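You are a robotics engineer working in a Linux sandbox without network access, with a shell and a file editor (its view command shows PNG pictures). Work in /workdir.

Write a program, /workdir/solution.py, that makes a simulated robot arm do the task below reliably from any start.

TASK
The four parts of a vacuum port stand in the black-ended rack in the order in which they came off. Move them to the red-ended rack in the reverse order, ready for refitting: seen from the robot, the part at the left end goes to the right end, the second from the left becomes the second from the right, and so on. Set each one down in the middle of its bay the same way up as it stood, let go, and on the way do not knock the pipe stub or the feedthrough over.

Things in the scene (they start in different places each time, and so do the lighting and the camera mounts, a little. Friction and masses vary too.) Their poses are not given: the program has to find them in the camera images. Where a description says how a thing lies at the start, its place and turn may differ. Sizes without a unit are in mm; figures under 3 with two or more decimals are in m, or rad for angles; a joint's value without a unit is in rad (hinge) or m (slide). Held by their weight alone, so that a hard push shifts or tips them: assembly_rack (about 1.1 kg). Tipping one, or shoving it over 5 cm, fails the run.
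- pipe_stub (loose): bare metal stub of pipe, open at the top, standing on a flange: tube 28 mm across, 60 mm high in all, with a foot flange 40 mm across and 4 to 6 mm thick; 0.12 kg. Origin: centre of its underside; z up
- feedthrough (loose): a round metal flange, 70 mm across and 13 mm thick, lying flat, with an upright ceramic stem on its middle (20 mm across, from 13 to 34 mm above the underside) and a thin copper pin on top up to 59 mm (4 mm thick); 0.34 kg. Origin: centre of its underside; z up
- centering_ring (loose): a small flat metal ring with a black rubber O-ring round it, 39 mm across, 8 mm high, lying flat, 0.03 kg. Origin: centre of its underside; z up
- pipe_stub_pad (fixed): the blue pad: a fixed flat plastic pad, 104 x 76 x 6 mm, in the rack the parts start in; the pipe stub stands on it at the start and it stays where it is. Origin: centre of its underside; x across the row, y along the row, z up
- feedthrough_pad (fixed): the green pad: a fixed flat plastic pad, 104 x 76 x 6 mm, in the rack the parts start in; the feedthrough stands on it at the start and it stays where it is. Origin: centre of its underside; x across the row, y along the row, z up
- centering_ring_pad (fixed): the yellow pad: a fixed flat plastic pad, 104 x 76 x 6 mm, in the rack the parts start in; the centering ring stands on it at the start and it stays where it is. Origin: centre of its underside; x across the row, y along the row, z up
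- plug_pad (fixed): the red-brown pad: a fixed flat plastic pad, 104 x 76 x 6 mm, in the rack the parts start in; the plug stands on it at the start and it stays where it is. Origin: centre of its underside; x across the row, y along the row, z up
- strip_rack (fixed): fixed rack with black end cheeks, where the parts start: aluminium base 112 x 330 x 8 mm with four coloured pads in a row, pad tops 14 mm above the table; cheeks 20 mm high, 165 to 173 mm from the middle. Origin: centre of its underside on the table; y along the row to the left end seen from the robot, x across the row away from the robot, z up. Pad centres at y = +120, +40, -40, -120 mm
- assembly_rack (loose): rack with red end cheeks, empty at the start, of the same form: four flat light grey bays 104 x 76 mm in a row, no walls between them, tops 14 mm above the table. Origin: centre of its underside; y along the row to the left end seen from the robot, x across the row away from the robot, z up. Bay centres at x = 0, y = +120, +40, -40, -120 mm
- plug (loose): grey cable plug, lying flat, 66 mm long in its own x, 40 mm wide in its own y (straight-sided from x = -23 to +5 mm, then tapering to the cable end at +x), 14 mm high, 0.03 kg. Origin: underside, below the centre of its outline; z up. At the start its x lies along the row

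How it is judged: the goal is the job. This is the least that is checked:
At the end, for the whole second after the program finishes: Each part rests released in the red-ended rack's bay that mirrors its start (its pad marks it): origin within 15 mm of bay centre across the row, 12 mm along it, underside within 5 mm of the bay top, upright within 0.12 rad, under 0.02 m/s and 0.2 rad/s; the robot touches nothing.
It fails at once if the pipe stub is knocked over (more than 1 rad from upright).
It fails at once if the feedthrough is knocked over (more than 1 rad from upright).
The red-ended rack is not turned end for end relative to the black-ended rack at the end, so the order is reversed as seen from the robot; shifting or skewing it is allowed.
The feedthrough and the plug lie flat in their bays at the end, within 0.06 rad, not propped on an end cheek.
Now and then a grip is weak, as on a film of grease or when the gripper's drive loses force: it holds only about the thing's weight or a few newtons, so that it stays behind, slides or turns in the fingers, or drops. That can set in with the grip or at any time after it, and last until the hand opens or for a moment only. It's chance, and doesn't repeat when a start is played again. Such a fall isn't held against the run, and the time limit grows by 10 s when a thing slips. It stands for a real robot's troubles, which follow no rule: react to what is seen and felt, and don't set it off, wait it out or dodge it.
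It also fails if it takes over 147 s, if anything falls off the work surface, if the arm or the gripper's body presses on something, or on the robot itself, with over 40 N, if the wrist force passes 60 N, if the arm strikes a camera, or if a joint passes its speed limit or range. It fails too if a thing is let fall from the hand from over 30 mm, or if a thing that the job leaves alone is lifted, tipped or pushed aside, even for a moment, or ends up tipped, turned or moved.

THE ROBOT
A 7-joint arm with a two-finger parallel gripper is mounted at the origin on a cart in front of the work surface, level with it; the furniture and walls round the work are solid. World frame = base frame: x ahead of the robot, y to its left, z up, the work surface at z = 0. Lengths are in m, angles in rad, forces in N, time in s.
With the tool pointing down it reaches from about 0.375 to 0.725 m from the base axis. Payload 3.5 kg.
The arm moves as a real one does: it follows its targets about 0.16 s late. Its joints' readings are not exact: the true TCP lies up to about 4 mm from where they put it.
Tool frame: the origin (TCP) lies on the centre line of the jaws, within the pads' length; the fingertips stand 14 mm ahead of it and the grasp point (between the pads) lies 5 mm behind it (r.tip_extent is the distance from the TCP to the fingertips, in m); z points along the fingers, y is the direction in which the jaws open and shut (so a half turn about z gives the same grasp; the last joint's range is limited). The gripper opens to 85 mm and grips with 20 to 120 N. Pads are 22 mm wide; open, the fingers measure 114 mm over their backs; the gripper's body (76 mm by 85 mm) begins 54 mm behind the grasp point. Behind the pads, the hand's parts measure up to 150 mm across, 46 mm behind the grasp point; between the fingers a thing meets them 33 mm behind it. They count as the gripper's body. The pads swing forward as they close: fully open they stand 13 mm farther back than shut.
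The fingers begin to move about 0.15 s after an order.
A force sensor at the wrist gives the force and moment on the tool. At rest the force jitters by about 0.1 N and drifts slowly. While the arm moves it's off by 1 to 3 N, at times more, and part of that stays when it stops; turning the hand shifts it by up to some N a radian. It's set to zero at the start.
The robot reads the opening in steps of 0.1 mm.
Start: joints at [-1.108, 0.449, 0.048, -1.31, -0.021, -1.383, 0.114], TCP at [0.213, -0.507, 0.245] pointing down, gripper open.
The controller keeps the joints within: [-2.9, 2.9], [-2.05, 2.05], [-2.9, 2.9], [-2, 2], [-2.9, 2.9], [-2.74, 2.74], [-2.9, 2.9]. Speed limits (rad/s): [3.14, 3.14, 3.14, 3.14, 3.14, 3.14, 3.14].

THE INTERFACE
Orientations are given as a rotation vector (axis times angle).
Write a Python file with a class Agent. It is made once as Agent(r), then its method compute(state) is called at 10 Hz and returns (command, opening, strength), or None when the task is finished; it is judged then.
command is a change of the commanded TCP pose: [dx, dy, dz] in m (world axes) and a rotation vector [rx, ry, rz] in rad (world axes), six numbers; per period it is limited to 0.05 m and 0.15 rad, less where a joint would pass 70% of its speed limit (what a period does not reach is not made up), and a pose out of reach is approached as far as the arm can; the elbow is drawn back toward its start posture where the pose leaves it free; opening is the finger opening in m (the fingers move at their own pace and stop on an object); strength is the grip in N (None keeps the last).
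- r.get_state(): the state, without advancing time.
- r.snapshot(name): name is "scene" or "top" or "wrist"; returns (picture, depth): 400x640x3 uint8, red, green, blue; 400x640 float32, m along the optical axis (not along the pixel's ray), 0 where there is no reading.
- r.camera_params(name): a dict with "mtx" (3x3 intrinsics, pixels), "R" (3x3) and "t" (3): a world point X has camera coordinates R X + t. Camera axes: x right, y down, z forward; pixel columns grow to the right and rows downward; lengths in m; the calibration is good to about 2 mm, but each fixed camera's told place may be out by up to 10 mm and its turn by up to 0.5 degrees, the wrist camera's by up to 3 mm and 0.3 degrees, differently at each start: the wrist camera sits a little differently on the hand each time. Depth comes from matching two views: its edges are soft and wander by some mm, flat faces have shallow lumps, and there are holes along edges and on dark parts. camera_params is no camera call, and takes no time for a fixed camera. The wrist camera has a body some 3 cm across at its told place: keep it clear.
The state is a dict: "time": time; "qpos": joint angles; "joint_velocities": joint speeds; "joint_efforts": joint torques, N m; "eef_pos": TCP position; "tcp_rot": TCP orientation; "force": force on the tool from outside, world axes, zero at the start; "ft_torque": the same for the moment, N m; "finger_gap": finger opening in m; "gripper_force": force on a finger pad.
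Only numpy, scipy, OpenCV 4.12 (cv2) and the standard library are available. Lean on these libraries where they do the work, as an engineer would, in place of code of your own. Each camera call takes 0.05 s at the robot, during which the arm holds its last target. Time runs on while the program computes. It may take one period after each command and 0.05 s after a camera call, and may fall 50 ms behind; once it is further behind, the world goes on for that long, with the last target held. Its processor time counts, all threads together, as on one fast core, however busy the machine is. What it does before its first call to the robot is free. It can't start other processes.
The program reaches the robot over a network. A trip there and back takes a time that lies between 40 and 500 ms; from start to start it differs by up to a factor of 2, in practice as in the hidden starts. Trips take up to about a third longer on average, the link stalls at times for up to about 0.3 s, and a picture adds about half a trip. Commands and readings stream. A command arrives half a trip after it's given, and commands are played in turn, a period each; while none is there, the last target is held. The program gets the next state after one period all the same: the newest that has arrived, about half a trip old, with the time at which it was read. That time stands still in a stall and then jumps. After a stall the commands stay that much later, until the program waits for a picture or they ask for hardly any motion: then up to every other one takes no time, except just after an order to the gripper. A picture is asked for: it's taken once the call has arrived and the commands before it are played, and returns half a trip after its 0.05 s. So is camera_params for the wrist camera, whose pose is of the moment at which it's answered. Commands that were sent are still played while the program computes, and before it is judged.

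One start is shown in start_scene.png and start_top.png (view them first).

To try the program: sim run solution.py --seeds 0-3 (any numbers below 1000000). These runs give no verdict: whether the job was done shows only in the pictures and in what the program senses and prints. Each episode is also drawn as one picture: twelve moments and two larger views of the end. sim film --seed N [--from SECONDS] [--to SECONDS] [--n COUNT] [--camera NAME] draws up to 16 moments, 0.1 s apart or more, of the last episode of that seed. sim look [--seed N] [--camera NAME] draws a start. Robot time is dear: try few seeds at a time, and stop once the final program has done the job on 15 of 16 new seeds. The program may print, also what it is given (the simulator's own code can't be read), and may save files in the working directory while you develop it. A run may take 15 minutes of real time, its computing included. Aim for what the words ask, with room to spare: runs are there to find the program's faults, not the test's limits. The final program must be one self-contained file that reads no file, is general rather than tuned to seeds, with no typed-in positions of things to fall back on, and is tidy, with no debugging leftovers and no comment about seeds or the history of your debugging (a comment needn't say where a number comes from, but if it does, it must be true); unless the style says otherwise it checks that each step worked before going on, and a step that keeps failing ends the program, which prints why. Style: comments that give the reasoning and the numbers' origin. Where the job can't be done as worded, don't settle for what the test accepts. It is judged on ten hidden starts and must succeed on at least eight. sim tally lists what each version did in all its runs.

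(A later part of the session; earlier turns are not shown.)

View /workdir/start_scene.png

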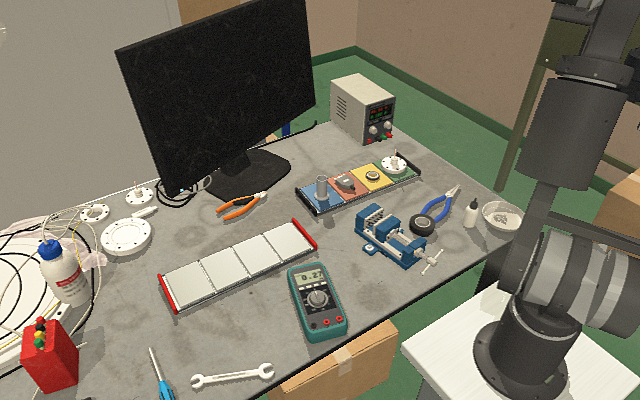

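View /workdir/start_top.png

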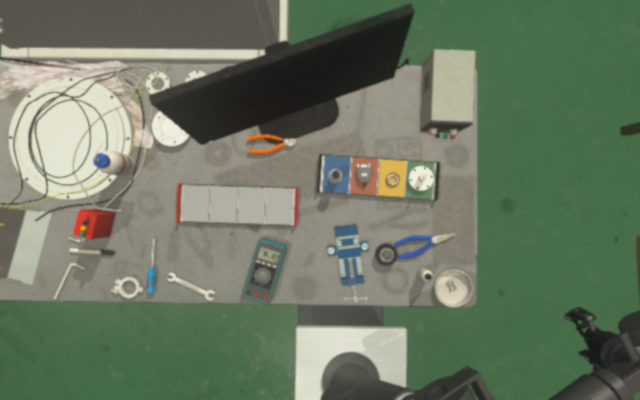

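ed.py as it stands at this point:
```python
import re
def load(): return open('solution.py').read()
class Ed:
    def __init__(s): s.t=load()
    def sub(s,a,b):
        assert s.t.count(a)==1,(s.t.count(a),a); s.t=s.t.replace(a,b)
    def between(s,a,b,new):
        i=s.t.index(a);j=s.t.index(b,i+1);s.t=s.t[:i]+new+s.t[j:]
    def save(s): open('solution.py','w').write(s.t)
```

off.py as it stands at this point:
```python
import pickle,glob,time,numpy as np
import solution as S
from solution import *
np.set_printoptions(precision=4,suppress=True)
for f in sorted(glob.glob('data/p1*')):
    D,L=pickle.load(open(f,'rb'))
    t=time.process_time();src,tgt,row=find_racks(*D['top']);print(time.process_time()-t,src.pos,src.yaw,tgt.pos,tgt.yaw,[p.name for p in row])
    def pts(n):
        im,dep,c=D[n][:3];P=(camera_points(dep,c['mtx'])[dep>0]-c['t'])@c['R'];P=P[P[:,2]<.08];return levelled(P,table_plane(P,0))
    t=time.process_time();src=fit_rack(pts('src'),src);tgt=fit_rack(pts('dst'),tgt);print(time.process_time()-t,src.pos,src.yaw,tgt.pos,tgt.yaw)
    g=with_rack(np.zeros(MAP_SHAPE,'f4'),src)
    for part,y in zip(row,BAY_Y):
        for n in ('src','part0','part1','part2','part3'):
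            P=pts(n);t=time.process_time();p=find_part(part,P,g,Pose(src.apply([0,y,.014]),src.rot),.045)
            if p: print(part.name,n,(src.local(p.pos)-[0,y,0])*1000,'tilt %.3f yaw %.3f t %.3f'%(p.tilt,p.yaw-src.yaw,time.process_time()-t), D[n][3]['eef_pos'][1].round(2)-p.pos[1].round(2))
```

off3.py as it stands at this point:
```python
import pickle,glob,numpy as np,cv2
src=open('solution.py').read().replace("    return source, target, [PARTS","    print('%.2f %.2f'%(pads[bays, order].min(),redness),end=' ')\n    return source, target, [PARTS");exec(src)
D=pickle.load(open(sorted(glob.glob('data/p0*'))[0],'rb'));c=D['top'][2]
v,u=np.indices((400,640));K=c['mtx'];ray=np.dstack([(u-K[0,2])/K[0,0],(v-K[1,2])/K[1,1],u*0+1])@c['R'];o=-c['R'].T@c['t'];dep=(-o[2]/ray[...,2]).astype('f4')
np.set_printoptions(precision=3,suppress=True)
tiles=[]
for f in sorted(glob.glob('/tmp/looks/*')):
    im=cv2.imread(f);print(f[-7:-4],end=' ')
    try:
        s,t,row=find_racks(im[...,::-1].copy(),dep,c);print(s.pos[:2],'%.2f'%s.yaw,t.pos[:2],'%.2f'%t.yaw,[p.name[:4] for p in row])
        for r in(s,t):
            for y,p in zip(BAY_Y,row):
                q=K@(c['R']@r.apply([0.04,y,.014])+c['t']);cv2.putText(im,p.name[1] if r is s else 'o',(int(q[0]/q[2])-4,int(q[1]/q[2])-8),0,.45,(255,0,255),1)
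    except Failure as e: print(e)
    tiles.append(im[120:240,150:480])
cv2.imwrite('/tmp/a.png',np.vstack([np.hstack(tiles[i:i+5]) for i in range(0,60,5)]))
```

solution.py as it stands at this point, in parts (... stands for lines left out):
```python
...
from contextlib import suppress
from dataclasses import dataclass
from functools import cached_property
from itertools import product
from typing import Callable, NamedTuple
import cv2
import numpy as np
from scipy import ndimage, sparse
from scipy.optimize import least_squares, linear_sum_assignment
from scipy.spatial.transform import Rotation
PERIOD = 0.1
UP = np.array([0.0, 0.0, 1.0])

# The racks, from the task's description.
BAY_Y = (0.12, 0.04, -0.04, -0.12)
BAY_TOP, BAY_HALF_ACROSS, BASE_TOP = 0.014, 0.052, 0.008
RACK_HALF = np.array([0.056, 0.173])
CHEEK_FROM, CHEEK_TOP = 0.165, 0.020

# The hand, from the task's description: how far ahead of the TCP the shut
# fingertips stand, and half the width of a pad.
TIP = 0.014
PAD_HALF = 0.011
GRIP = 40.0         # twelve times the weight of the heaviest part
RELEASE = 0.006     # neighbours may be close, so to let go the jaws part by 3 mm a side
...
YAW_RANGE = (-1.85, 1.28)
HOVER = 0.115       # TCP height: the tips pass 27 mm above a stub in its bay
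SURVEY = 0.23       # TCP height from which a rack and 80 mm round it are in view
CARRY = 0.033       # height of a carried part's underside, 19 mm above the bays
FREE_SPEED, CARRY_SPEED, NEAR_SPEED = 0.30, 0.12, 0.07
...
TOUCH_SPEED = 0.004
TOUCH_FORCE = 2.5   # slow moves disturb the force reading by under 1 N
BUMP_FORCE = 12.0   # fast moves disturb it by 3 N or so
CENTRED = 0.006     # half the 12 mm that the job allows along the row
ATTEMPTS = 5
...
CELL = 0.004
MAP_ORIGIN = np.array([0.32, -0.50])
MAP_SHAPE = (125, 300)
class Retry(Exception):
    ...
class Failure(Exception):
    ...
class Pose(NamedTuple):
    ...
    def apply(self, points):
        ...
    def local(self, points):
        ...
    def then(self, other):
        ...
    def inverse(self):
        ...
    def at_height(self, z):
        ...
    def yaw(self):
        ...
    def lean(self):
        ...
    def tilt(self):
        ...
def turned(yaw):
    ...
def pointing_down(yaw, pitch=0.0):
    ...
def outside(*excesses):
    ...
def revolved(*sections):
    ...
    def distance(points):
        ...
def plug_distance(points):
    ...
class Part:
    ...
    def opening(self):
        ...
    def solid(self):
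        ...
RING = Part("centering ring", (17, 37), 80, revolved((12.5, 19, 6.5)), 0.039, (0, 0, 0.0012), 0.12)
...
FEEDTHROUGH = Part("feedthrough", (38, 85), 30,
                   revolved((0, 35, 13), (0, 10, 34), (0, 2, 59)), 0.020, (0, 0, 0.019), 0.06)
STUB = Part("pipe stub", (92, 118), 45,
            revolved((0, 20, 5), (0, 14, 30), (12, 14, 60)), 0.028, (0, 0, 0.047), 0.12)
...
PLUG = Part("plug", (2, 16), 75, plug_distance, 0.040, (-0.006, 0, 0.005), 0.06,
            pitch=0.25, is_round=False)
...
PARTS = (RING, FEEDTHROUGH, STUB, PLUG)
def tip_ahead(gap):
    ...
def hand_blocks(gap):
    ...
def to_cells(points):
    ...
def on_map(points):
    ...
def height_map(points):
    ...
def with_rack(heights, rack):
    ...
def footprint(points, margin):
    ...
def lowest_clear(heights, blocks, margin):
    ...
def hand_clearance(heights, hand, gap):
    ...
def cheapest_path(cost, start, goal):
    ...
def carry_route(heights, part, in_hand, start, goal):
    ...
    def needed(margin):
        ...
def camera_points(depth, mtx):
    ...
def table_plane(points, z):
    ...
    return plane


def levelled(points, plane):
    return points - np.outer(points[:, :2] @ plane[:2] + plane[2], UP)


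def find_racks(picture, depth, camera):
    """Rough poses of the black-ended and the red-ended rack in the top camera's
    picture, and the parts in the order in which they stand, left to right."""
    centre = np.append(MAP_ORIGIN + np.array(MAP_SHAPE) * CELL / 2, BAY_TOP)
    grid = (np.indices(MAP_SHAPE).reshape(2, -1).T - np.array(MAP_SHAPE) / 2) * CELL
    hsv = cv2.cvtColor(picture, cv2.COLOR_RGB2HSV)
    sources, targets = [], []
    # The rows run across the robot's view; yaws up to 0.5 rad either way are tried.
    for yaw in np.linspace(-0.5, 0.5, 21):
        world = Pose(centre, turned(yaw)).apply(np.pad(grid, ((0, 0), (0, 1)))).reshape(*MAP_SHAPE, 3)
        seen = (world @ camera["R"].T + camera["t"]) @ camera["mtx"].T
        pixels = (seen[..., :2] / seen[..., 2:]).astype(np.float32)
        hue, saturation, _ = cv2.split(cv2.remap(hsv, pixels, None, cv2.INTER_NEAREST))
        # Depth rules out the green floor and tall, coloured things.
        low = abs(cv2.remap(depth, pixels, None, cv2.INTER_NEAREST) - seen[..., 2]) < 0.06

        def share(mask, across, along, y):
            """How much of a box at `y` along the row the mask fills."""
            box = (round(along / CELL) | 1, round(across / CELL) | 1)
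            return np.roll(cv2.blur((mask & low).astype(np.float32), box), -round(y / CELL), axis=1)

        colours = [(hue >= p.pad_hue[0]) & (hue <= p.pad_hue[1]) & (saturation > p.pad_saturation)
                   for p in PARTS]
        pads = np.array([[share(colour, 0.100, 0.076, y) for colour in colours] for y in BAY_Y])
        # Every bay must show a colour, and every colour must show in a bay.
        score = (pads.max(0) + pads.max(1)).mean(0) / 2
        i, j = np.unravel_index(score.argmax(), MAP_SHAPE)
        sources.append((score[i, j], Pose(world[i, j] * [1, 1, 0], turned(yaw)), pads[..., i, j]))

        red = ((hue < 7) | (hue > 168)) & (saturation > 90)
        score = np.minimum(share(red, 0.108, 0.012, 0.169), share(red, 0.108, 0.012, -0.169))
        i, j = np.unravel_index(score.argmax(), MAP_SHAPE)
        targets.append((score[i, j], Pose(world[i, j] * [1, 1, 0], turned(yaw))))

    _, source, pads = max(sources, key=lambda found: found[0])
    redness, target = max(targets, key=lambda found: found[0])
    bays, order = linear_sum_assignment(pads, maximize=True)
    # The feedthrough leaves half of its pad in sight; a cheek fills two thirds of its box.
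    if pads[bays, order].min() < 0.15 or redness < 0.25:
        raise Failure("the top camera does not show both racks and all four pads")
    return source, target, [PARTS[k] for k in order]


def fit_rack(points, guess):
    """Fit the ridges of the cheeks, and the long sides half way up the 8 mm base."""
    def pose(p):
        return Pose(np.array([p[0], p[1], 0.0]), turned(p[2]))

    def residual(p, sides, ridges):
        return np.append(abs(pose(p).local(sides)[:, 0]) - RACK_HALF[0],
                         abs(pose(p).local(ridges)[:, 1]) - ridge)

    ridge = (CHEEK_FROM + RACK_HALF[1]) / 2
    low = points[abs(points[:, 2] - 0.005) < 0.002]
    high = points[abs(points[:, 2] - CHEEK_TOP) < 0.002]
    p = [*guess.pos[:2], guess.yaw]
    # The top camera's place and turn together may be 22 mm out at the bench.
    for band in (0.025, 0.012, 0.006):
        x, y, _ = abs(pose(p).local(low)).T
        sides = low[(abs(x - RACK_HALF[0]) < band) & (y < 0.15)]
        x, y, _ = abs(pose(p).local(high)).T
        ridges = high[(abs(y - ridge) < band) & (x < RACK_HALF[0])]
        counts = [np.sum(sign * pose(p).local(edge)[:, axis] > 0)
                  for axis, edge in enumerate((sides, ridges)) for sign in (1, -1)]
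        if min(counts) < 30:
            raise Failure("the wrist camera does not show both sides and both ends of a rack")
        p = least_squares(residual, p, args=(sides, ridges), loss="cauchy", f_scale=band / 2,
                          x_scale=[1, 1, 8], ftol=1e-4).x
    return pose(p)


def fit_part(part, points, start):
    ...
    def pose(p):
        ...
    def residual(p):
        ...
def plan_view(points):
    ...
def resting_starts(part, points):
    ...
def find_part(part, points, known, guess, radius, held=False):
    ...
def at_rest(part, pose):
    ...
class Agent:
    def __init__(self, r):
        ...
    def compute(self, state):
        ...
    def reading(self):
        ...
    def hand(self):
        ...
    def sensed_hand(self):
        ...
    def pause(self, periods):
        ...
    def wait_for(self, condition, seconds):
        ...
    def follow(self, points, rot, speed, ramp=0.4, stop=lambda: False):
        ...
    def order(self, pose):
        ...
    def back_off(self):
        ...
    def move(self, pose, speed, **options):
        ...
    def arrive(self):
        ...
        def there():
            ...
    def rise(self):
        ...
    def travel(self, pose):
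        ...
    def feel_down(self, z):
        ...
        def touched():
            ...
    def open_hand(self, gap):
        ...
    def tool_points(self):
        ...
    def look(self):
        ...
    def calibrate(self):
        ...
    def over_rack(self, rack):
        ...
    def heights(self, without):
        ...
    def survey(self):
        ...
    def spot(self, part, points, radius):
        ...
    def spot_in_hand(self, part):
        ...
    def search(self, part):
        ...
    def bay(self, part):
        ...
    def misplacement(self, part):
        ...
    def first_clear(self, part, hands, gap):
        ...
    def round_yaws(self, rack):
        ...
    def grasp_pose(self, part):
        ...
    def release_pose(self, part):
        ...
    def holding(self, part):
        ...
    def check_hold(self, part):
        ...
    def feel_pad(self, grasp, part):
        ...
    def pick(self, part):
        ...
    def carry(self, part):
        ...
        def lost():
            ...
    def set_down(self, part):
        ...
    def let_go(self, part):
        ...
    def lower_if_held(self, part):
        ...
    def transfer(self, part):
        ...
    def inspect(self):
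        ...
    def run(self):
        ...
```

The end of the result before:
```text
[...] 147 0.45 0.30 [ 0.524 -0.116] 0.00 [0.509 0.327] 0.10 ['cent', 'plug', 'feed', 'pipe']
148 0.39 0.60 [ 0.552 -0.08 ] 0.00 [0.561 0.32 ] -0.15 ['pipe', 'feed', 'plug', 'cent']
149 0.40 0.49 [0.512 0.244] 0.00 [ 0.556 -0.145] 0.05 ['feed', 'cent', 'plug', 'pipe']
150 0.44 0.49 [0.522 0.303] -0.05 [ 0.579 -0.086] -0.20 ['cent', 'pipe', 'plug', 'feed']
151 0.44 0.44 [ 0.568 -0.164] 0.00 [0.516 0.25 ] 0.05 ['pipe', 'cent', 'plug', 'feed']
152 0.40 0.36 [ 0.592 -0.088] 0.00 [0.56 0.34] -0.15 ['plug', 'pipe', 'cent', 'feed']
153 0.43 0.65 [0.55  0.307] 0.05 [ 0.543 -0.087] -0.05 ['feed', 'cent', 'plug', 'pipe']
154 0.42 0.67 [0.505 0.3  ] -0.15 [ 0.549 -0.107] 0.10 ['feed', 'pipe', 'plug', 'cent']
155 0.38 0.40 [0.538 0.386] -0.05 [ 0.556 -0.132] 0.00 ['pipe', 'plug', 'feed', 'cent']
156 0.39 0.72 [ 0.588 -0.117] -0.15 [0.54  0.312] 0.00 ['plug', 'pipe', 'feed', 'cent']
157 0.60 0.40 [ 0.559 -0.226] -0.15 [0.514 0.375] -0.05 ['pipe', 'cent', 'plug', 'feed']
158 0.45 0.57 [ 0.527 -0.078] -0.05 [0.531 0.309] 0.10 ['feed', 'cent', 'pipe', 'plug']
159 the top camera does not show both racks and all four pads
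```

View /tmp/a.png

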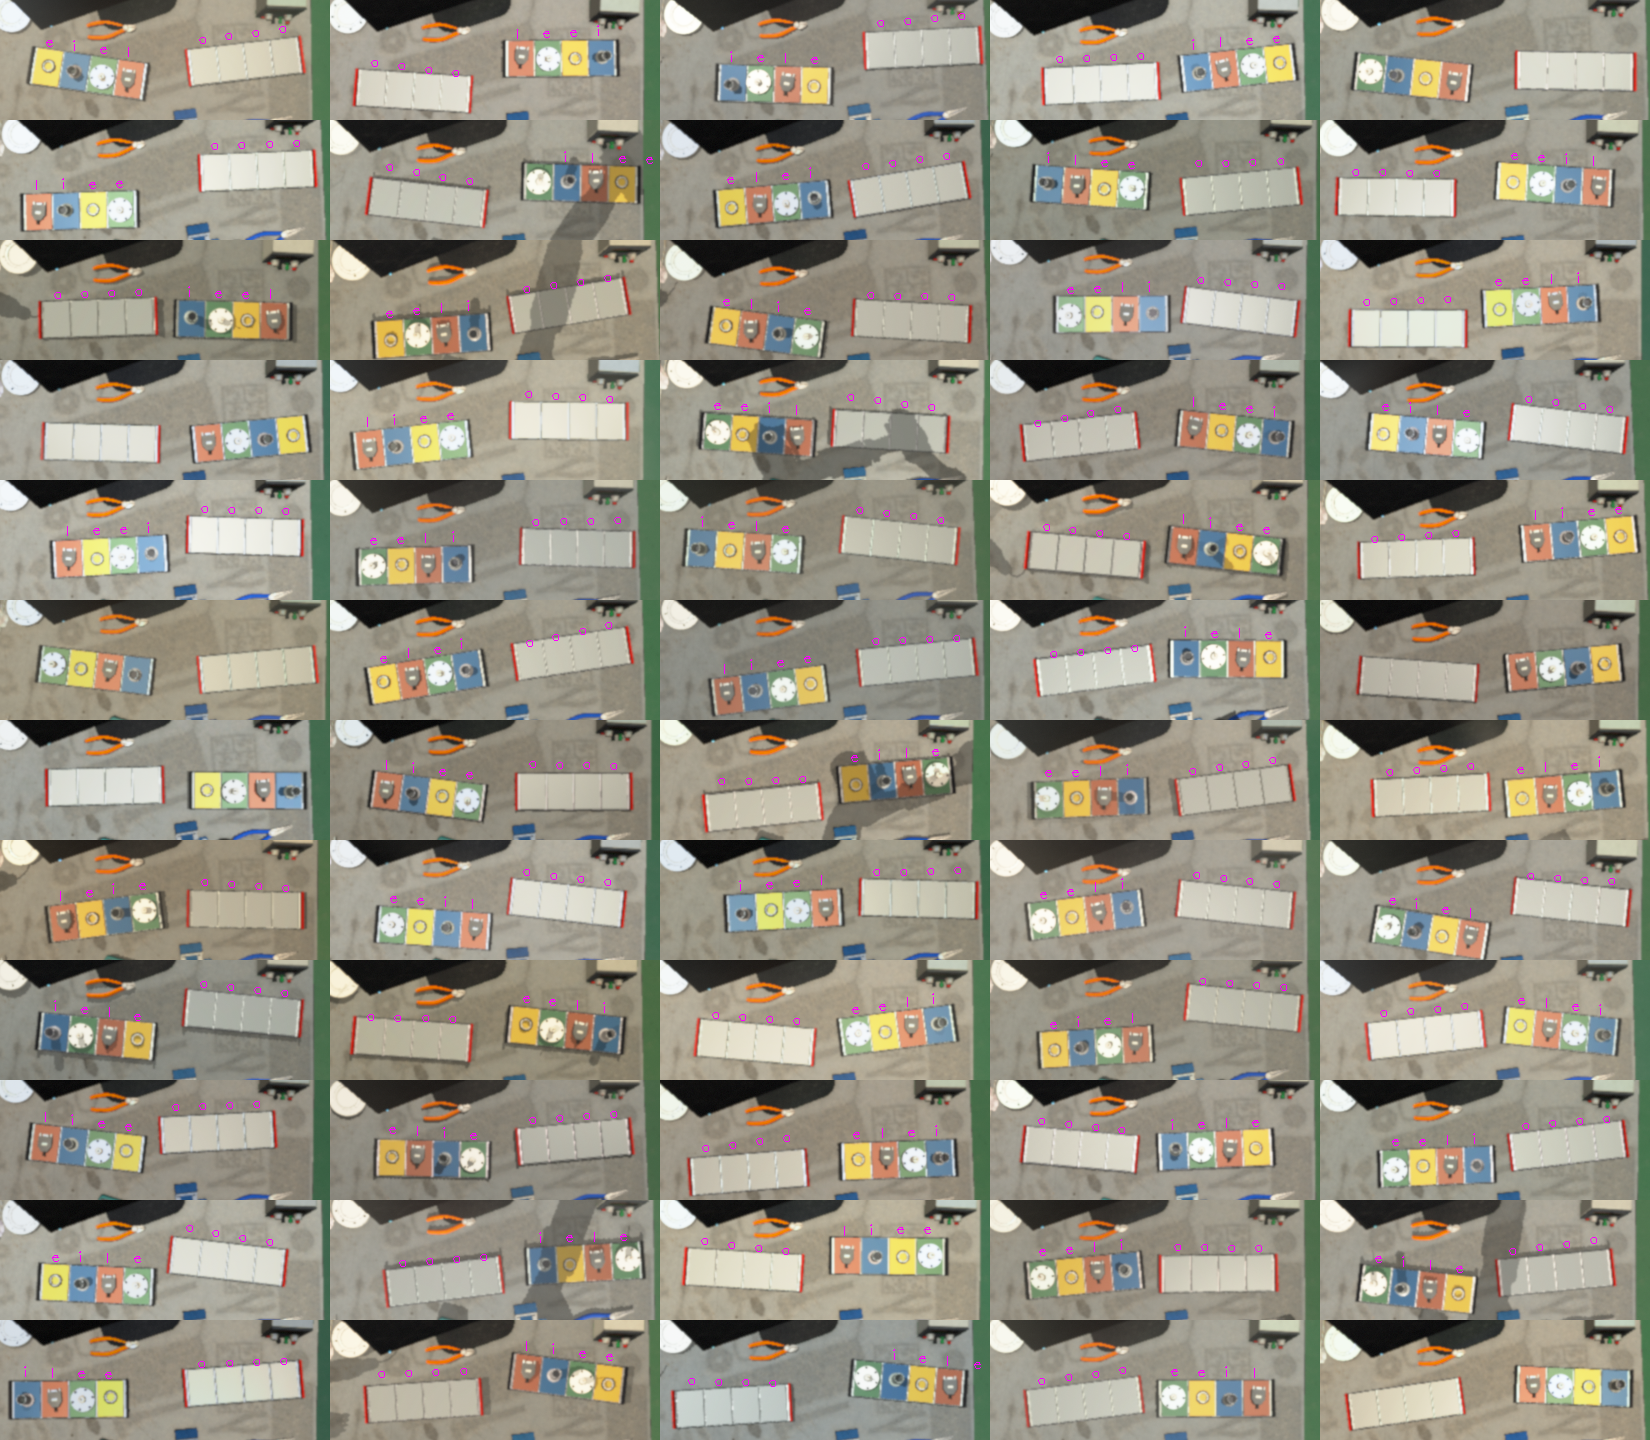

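```bash
cd /workdir; cat > e6.py <<'E'
from ed import *
e=Ed()
e.between('def find_racks','def fit_rack','''class PlanView:
    """The top camera's picture, redrawn at bay height on a grid turned by `yaw`."""

    def __init__(self, hsv, depth, camera, yaw):
        middle = np.array(MAP_SHAPE) / 2
        grid = np.pad((np.indices(MAP_SHAPE).reshape(2, -1).T - middle) * CELL, ((0, 0), (0, 1)))
        self.rot = turned(yaw)
        self.world = self.rot.apply(grid) + np.append(MAP_ORIGIN + middle * CELL, BAY_TOP)
        seen = ((self.world @ camera["R"].T + camera["t"]) @ camera["mtx"].T).reshape(*MAP_SHAPE, 3)
        pixels = (seen[..., :2] / seen[..., 2:]).astype(np.float32)
        self.hue, self.saturation, _ = cv2.split(cv2.remap(hsv, pixels, None, cv2.INTER_NEAREST))
        # Depth rules out the green floor and tall, coloured things.
        self.low = abs(cv2.remap(depth, pixels, None, cv2.INTER_NEAREST) - seen[..., 2]) < 0.06

    def share(self, mask, length, y):
        """For a rack in each cell: how much the mask fills of a strip across it, at `y` along it."""
        box = (round(length / CELL) | 1, round(2 * BAY_HALF_ACROSS / CELL) | 1)
        filled = cv2.blur((mask & self.low).astype(np.float32), box)
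        return np.roll(filled, -round(y / CELL), axis=1).ravel()

    def rack_at(self, cell):
        return Pose(self.world[cell] * [1, 1, 0], self.rot)

    def best_pads(self):
        """Score and pose of the likeliest black-ended rack, and each colour's share of each bay."""
        colours = [(self.hue >= part.pad_hue[0]) & (self.hue <= part.pad_hue[1])
                   & (self.saturation > part.pad_saturation) for part in PARTS]
        pads = np.array([[self.share(colour, 0.076, y) for colour in colours] for y in BAY_Y])
        # Every bay must show a colour, and every colour must show in a bay.
        score = (pads.max(0) + pads.max(1)).sum(0)
        cell = score.argmax()
        return score[cell], self.rack_at(cell), pads[..., cell]

    def best_cheeks(self, source):
        """Score and pose of the likeliest red-ended rack."""
        # The red-brown pad could pass for a cheek, so the other rack is left out.
        elsewhere = np.any(abs(source.local(self.world)[:, :2]) > RACK_HALF, axis=1).reshape(MAP_SHAPE)
        red = ((self.hue < 9) | (self.hue > 165)) & (self.saturation > 70) & elsewhere
        score = np.minimum(self.share(red, 0.020, CHEEK_Y), self.share(red, 0.020, -CHEEK_Y))
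        # Both cheeks' shares count, a little, so that a tie goes to the centred pose.
        score += 0.1 * (self.share(red, 0.012, CHEEK_Y) + self.share(red, 0.012, -CHEEK_Y)) * (score > 0.1)
        cell = score.argmax()
        return score[cell], self.rack_at(cell)


def find_racks(picture, depth, camera):
    """Rough poses of the black-ended and the red-ended rack in the top camera's
    picture, and the parts in the order in which they stand, left to right."""
    hsv = cv2.cvtColor(picture, cv2.COLOR_RGB2HSV)
    # The rows run across the robot's view; yaws up to 0.5 rad either way are tried.
    views = [PlanView(hsv, depth, camera, yaw) for yaw in np.linspace(-0.5, 0.5, 21)]
    _, source, pads = max((view.best_pads() for view in views), key=lambda found: found[0])
    redness, target = max((view.best_cheeks(source) for view in views), key=lambda found: found[0])
    bays, order = linear_sum_assignment(pads, maximize=True)
    # The feedthrough leaves half of its pad in sight; a cheek fills 0.4 of its strip.
    if pads[bays, order].min() < 0.15 or redness < 0.1:
        raise Failure("the top camera does not show both racks and all four pads")
    return source, target, [PARTS[k] for k in order]


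''')
e.sub('CHEEK_FROM, CHEEK_TOP = 0.165, 0.020','CHEEK_FROM, CHEEK_Y, CHEEK_TOP = 0.165, 0.169, 0.020')
e.sub("    ridge = (CHEEK_FROM + RACK_HALF[1]) / 2\n","")
e.sub("[:, 1]) - ridge)","[:, 1]) - CHEEK_Y)")
e.sub("abs(y - ridge)","abs(y - CHEEK_Y)")
e.t=e.t.replace('plan_view','outline')
e.save()
E
python3 e6.py; sed -i 's/^tiles=\[\]/dep[:,470:]=0;tiles=[]/' off3.py;  python3 off3.py | cut -c1-62 | paste - -; python3 off.py | grep "\['"
```

View /tmp/a.png

```text
100 0.44 0.67 [0.553 0.325] -0.15 [ 0.572 -0.136] 0.05 ['cent'	101 0.45 0.60 [ 0.588 -0.096] 0.00 [0.5  0.34] -0.10 ['plug', 
102 0.47 0.31 [0.519 0.251] -0.05 [ 0.63  -0.187] -0.05 ['pipe	103 0.45 0.61 [ 0.556 -0.145] 0.05 [0.528 0.26 ] 0.00 ['pipe',
104 0.43 0.49 [0.544 0.314] -0.15 [ 0.541 -0.166] -0.10 ['feed	105 0.45 0.65 [0.504 0.352] 0.00 [ 0.604 -0.172] 0.00 ['plug',
106 0.47 0.59 [ 0.571 -0.156] -0.05 [0.533 0.3  ] -0.15 ['feed	107 0.44 0.60 [0.52  0.254] 0.05 [ 0.557 -0.149] 0.15 ['cent',
108 0.46 0.55 [0.571 0.289] -0.10 [ 0.545 -0.154] 0.05 ['pipe'	109 0.46 0.43 [ 0.568 -0.105] -0.10 [0.541 0.362] -0.05 ['cent
110 0.49 0.73 [ 0.522 -0.098] -0.05 [0.54  0.296] 0.00 ['pipe'	111 0.43 0.51 [0.486 0.288] 0.05 [ 0.562 -0.118] 0.10 ['cent',
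112 0.49 0.61 [0.498 0.277] -0.15 [ 0.519 -0.154] -0.05 ['cent	113 0.40 0.60 [0.548 0.228] 0.00 [ 0.546 -0.151] -0.15 ['feed'
114 0.48 0.58 [ 0.564 -0.064] 0.00 [0.511 0.327] -0.05 ['cent'	115 0.47 0.56 [ 0.524 -0.151] 0.05 [0.521 0.291] -0.05 ['plug'
116 0.44 0.60 [0.524 0.346] 0.05 [ 0.581 -0.117] -0.05 ['plug'	117 0.44 0.74 [0.548 0.299] -0.10 [ 0.549 -0.091] -0.10 ['feed
118 0.46 0.71 [ 0.541 -0.134] -0.15 [0.546 0.323] 0.10 ['plug'	119 0.41 0.58 [0.545 0.275] -0.10 [ 0.56  -0.144] -0.10 ['cent
120 0.46 0.64 [0.544 0.26 ] 0.00 [ 0.588 -0.137] -0.05 ['plug'	121 0.45 0.65 [0.52  0.336] 0.00 [ 0.556 -0.144] -0.05 ['feed'
122 0.45 0.60 [0.56  0.338] -0.10 [ 0.579 -0.12 ] -0.15 ['pipe	123 0.46 0.75 [ 0.549 -0.107] -0.15 [0.546 0.306] -0.15 ['plug
124 0.50 0.54 [ 0.582 -0.18 ] 0.05 [0.538 0.303] 0.05 ['plug',	125 0.49 0.56 [0.562 0.303] -0.15 [ 0.551 -0.171] 0.10 ['feed'
126 0.45 0.68 [0.541 0.302] 0.15 [ 0.607 -0.129] 0.15 ['cent',	127 0.47 0.62 [0.503 0.266] 0.10 [ 0.57  -0.172] 0.05 ['plug',
128 0.45 0.50 [ 0.585 -0.117] -0.05 [0.555 0.275] 0.05 ['pipe'	129 0.47 0.46 [ 0.556 -0.133] 0.05 [0.531 0.297] -0.10 ['plug'
130 0.44 0.53 [ 0.548 -0.143] -0.05 [0.569 0.276] -0.05 ['cent	131 0.46 0.73 [0.545 0.298] -0.15 [ 0.544 -0.131] -0.05 ['plug
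132 0.45 0.69 [ 0.583 -0.112] 0.05 [0.509 0.283] 0.10 ['cent',	133 0.47 0.75 [0.54  0.292] 0.00 [ 0.547 -0.135] 0.10 ['feed',
134 0.46 0.60 [ 0.539 -0.13 ] 0.05 [0.548 0.26 ] 0.00 ['cent',	135 0.39 0.76 [0.542 0.278] 0.10 [ 0.552 -0.139] -0.05 ['plug'
136 0.44 0.61 [0.51  0.283] -0.10 [ 0.568 -0.114] -0.15 ['feed	137 0.45 0.66 [0.562 0.22 ] 0.05 [ 0.586 -0.177] -0.05 ['pipe'
138 0.42 0.63 [0.552 0.303] 0.10 [ 0.564 -0.138] -0.15 ['feed'	139 0.44 0.59 [0.495 0.262] -0.20 [ 0.574 -0.155] -0.15 ['feed
140 0.48 0.56 [0.544 0.304] -0.10 [ 0.594 -0.13 ] -0.15 ['pipe	141 0.41 0.65 [ 0.553 -0.108] -0.15 [0.536 0.345] -0.10 ['cent
142 0.47 0.50 [ 0.549 -0.115] 0.10 [0.532 0.305] -0.10 ['feed'	143 0.51 0.75 [0.511 0.277] 0.05 [ 0.613 -0.161] -0.15 ['cent'
144 0.44 0.60 [ 0.546 -0.123] -0.15 [0.546 0.275] 0.10 ['cent'	145 0.46 0.62 [0.57  0.331] -0.15 [ 0.608 -0.058] 0.05 ['plug'
146 0.44 0.74 [0.537 0.282] -0.05 [ 0.576 -0.136] 0.05 ['cent'	147 0.48 0.46 [ 0.524 -0.116] 0.00 [0.505 0.327] 0.10 ['cent',
148 0.42 0.60 [ 0.552 -0.08 ] 0.00 [0.569 0.323] -0.15 ['pipe'	149 0.43 0.56 [0.512 0.244] 0.00 [ 0.565 -0.146] 0.10 ['feed',
150 0.45 0.58 [0.52  0.302] -0.10 [ 0.581 -0.086] -0.10 ['cent	151 0.44 0.59 [ 0.569 -0.164] 0.05 [0.525 0.252] 0.10 ['pipe',
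152 0.47 0.55 [ 0.595 -0.089] -0.05 [0.56  0.341] -0.05 ['plug	153 0.44 0.73 [0.55  0.307] 0.05 [ 0.543 -0.087] -0.05 ['feed'
154 0.46 0.67 [0.505 0.3  ] -0.15 [ 0.542 -0.11 ] 0.05 ['feed'	155 0.44 0.57 [0.54  0.384] 0.00 [ 0.564 -0.132] 0.00 ['pipe',
156 0.42 0.78 [ 0.584 -0.116] -0.15 [0.529 0.31 ] 0.05 ['plug'	157 0.43 0.57 [ 0.571 -0.147] -0.15 [0.522 0.374] 0.05 ['feed'
158 0.47 0.58 [ 0.527 -0.078] -0.05 [0.531 0.309] 0.10 ['feed'	159 0.45 0.58 [ 0.559 -0.16 ] -0.05 [0.524 0.337] 0.10 ['plug'
0.32710640999999985 [0.5366 0.2682 0.    ] -0.09999999999999996 [ 0.6101 -0.1569  0.    ] -0.14999999999999994 ['centering ring', 'pipe stub', 'plug', 'feedthrough']
0.38854071899999987 [ 0.578  -0.1537  0.    ] 0.15 [0.5532 0.3652 0.    ] -0.04999999999999998 ['feedthrough', 'pipe stub', 'plug', 'centering ring']
```

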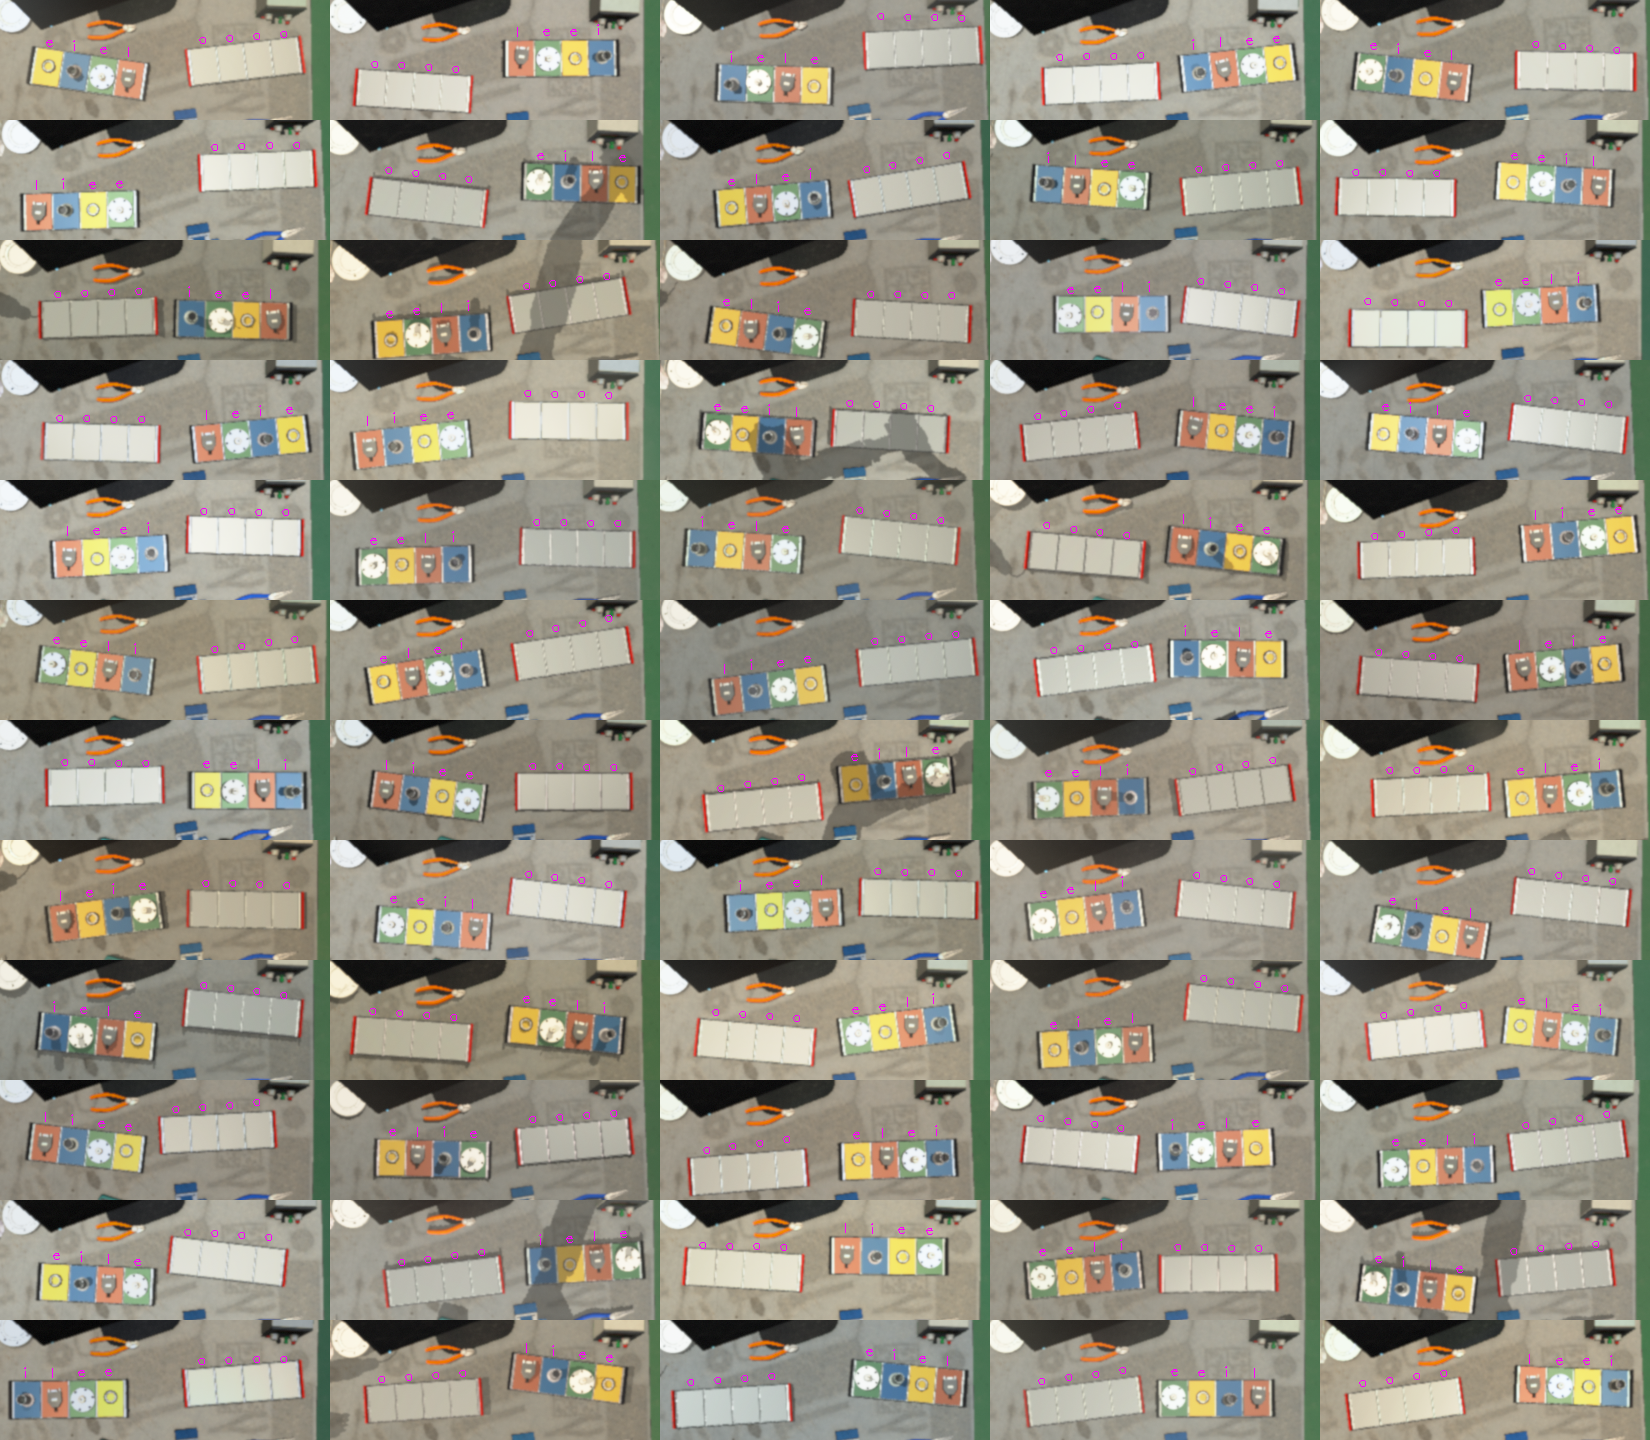

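```bash
cd /workdir; cat > e7.py <<'E'
from ed import *
e=Ed()
e.between("        # Both cheeks' shares count","def find_racks",'''        cell = score.argmax()
        if score[cell] == 0:
            return 0.0, None
        # The score's peak is broad; the middles of the two cheeks fix the pose.
        points = self.world[(red & self.low).ravel()] * [1, 1, 0]
        x, y, _ = self.rack_at(cell).local(points).T
        left, right = (points[(abs(x) < 0.085) & (abs(y - end) < 0.02)].mean(0) for end in (CHEEK_Y, -CHEEK_Y))
        return score[cell], Pose((left + right) / 2, turned(np.arctan2(right[0] - left[0], left[1] - right[1])))


''')
e.sub("        if score[cell] == 0:\n","        if score[cell] < 0.1:   # a cheek fills 0.4 of its strip\n")
e.sub('''half of its pad in sight; a cheek fills 0.4 of its strip.
    if pads[bays, order].min() < 0.15 or redness < 0.1:''','''half of its pad in sight, the other parts more.
    if pads[bays, order].min() < 0.15 or target is None:''')
e.sub("    redness, target = max","    _, target = max")
e.save()
E
python3 e7.py; sed -i 's/,redness),end/,0),end/' off3.py;  python3 off3.py | cut -c1-56 | paste - - -; python3 off.py | grep -A1 "\['"
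cat > off4.py <<'E'
import pickle,glob,numpy as np
from solution import *
rng=np.random.default_rng(0)
for f in sorted(glob.glob('data/r_*')):
    try: D=pickle.load(open(f,'rb'))
    except Exception: continue
    for k,key in((2,'tgt'),(3,'src')):
        n,(im,dep),st,m,tz,w=D['shots'][k];dep=dep.astype('f4')
        P=Pose(st['eef_pos'],Rotation.from_rotvec(st['tcp_rot'])).then(Pose(m[0],Rotation.from_rotvec(m[1]))).apply(camera_points(dep,D['cams']['wrist']['mtx'])[dep>0]);P=P[P[:,2]<.08];P=levelled(P,table_plane(P,0))
        t=Pose(D[key][0],Rotation.from_rotvec(D[key][1]));errs=[]
        for a in np.arange(8)*np.pi/4:
            try: r=fit_rack(P,Pose(t.pos+.022*np.array([np.cos(a),np.sin(a),0]),turned(t.yaw+rng.choice([-.05,.05]))));errs.append(round(1000*np.linalg.norm(r.pos-t.pos)+120*abs(r.yaw-t.yaw),1))
            except Failure: errs.append('F')
        print(key,*errs,end=' | ')
    print()
E
python3 off4.py
```

```text
100 0.44 0.00 [0.553 0.325] -0.15 [ 0.577 -0.137] 0.09 [	101 0.45 0.00 [ 0.588 -0.096] 0.00 [0.501 0.343] -0.10 [	102 0.47 0.00 [0.519 0.251] -0.05 [ 0.625 -0.189] 0.10 [
103 0.45 0.00 [ 0.556 -0.145] 0.05 [0.522 0.261] 0.01 ['	104 0.43 0.00 [0.544 0.314] -0.15 [ 0.546 -0.167] -0.05 	105 0.45 0.00 [0.504 0.352] 0.00 [ 0.604 -0.174] 0.02 ['
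106 0.47 0.00 [ 0.571 -0.156] -0.05 [0.526 0.301] -0.13 	107 0.44 0.00 [0.52  0.254] 0.05 [ 0.552 -0.148] 0.13 ['	108 0.46 0.00 [0.571 0.289] -0.10 [ 0.545 -0.154] 0.06 [
109 0.46 0.00 [ 0.568 -0.105] -0.10 [0.543 0.363] -0.05 	110 0.49 0.00 [ 0.522 -0.098] -0.05 [0.54  0.297] -0.00 	111 0.43 0.00 [0.486 0.288] 0.05 [ 0.564 -0.118] 0.13 ['
112 0.49 0.00 [0.498 0.277] -0.15 [ 0.517 -0.154] -0.09 	113 0.40 0.00 [0.548 0.228] 0.00 [ 0.544 -0.151] -0.17 [	114 0.48 0.00 [ 0.564 -0.064] 0.00 [0.509 0.329] -0.04 [
115 0.47 0.00 [ 0.524 -0.151] 0.05 [0.523 0.29 ] -0.06 [	116 0.44 0.00 [0.524 0.346] 0.05 [ 0.58  -0.117] -0.02 [	117 0.44 0.00 [0.548 0.299] -0.10 [ 0.547 -0.093] -0.09 
118 0.46 0.00 [ 0.541 -0.134] -0.15 [0.544 0.321] 0.08 [	119 0.41 0.00 [0.545 0.275] -0.10 [ 0.553 -0.145] -0.16 	120 0.46 0.00 [0.544 0.26 ] 0.00 [ 0.589 -0.137] -0.05 [
121 0.45 0.00 [0.52  0.336] 0.00 [ 0.555 -0.142] -0.06 [	122 0.45 0.00 [0.56  0.338] -0.10 [ 0.58  -0.121] -0.13 	123 0.46 0.00 [ 0.549 -0.107] -0.15 [0.551 0.306] -0.11 
124 0.50 0.00 [ 0.582 -0.18 ] 0.05 [0.539 0.302] 0.03 ['	125 0.49 0.00 [0.562 0.303] -0.15 [ 0.55  -0.173] 0.06 [	126 0.45 0.00 [0.541 0.302] 0.15 [ 0.603 -0.128] 0.14 ['
127 0.47 0.00 [0.503 0.266] 0.10 [ 0.571 -0.172] 0.07 ['	128 0.45 0.00 [ 0.585 -0.117] -0.05 [0.562 0.277] 0.11 [	129 0.47 0.00 [ 0.556 -0.133] 0.05 [0.536 0.298] -0.11 [
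130 0.44 0.00 [ 0.548 -0.143] -0.05 [0.576 0.277] 0.00 [	131 0.46 0.00 [0.545 0.298] -0.15 [ 0.546 -0.133] -0.03 	132 0.45 0.00 [ 0.583 -0.112] 0.05 [0.511 0.284] 0.07 ['
133 0.47 0.00 [0.54  0.292] 0.00 [ 0.55  -0.136] 0.10 ['	134 0.46 0.00 [ 0.539 -0.13 ] 0.05 [0.545 0.259] 0.01 ['	135 0.39 0.00 [0.542 0.278] 0.10 [ 0.551 -0.137] -0.05 [
136 0.44 0.00 [0.51  0.283] -0.10 [ 0.571 -0.112] -0.14 	137 0.45 0.00 [0.562 0.22 ] 0.05 [ 0.585 -0.177] -0.08 [	138 0.42 0.00 [0.552 0.303] 0.10 [ 0.567 -0.138] -0.14 [
139 0.44 0.00 [0.495 0.262] -0.20 [ 0.573 -0.155] -0.15 	140 0.48 0.00 [0.544 0.304] -0.10 [ 0.6   -0.131] -0.12 	141 0.41 0.00 [ 0.553 -0.108] -0.15 [0.538 0.346] -0.10 
142 0.47 0.00 [ 0.549 -0.115] 0.10 [0.524 0.307] -0.12 [	143 0.51 0.00 [0.511 0.277] 0.05 [ 0.615 -0.163] -0.13 [	144 0.44 0.00 [ 0.546 -0.123] -0.15 [0.549 0.276] 0.09 [
145 0.46 0.00 [0.57  0.331] -0.15 [ 0.604 -0.057] 0.03 [	146 0.44 0.00 [0.537 0.282] -0.05 [ 0.576 -0.136] 0.05 [	147 0.48 0.00 [ 0.524 -0.116] 0.00 [0.499 0.327] 0.05 ['
148 0.42 0.00 [ 0.552 -0.08 ] 0.00 [0.567 0.321] -0.12 [	149 0.43 0.00 [0.512 0.244] 0.00 [ 0.563 -0.145] 0.09 ['	150 0.45 0.00 [0.52  0.302] -0.10 [ 0.576 -0.085] -0.15 
151 0.44 0.00 [ 0.569 -0.164] 0.05 [0.528 0.252] 0.09 ['	152 0.47 0.00 [ 0.595 -0.089] -0.05 [0.566 0.341] -0.10 	153 0.44 0.00 [0.55  0.307] 0.05 [ 0.541 -0.087] -0.03 [
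154 0.46 0.00 [0.505 0.3  ] -0.15 [ 0.542 -0.108] 0.07 [	155 0.44 0.00 [0.54  0.384] 0.00 [ 0.569 -0.131] 0.05 ['	156 0.42 0.00 [ 0.584 -0.116] -0.15 [0.532 0.312] 0.04 [
157 0.43 0.00 [ 0.571 -0.147] -0.15 [0.519 0.375] 0.04 [	158 0.47 0.00 [ 0.527 -0.078] -0.05 [0.53 0.31] 0.10 ['f	159 0.45 0.00 [ 0.559 -0.16 ] -0.05 [0.524 0.336] 0.11 [
0.3436173640000002 [0.5366 0.2682 0.    ] -0.09999999999999996 [ 0.6111 -0.159   0.    ] -0.13721974510882615 ['centering ring', 'pipe stub', 'plug', 'feedthrough']
0.7180055990000003 [0.5289 0.268  0.    ] -0.1161006525860555 [ 0.604  -0.1584  0.    ] -0.12629983718195972
--
0.23437180500000032 [ 0.578  -0.1537  0.    ] 0.15 [0.548  0.3647 0.    ] -0.02475647682969199 ['feedthrough', 'pipe stub', 'plug', 'centering ring']
0.7011160500000013 [ 0.5885 -0.1617  0.    ] 0.1438103821381334 [0.5581 0.3602 0.    ] -0.018388396456170165
tgt 1.2 1.2 1.2 1.2 1.2 1.2 1.2 1.2 | src 0.0 0.0 0.0 0.0 0.0 0.0 0.0 0.0 | 
tgt 1.1 1.1 1.1 1.1 1.1 1.1 1.1 1.1 | src 0.0 0.0 0.0 0.0 0.0 0.0 0.0 0.0 | 
tgt 1.1 1.1 1.1 1.1 1.1 1.1 1.1 1.1 | src 0.0 0.0 0.0 0.0 0.0 0.0 0.0 0.0 | 
tgt 2.0 2.0 2.0 2.0 2.0 2.0 2.0 2.0 | src 0.0 0.0 0.0 0.0 0.0 0.0 0.0 0.0 | 
tgt 1.1 1.1 1.1 1.1 1.1 1.1 1.1 1.1 | src 0.0 0.0 0.0 0.0 0.0 0.0 0.0 0.0 | 
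tgt 1.3 1.3 1.3 1.3 1.3 1.3 1.3 1.3 | src 0.0 0.0 0.0 0.0 0.0 0.0 0.0 0.0 | 
tgt 0.8 0.8 0.8 0.8 0.8 0.8 0.8 0.8 | src 0.0 0.0 0.0 0.0 0.0 0.0 0.0 0.0 | 
tgt 0.3 0.3 0.3 0.3 0.3 0.3 0.3 0.3 | src 0.0 0.0 0.0 0.0 0.0 0.0 0.0 0.0 | 
tgt 0.0 0.0 0.0 0.0 0.0 0.0 0.0 0.0 | src 0.0 0.0 0.0 0.0 0.0 0.0 0.0 0.0 | 
tgt 0.0 0.0 0.0 0.0 0.0 0.0 0.0 0.0 | src 0.0 0.0 0.0 0.0 0.0 0.0 0.0 0.0 | 
tgt 0.4 0.4 0.4 0.4 0.4 0.4 0.4 0.4 | src 0.0 0.0 0.0 0.0 0.0 0.0 0.0 0.0 | 
tgt 0.0 0.0 0.0 0.0 0.0 0.0 0.0 0.0 | src 0.0 0.0 0.0 0.0 0.0 0.0 0.0 0.0 | 
tgt 1.0 1.0 1.0 1.0 1.0 1.0 1.0 1.0 | src 0.0 0.0 0.0 0.0 0.0 0.0 0.0 0.0 |
```

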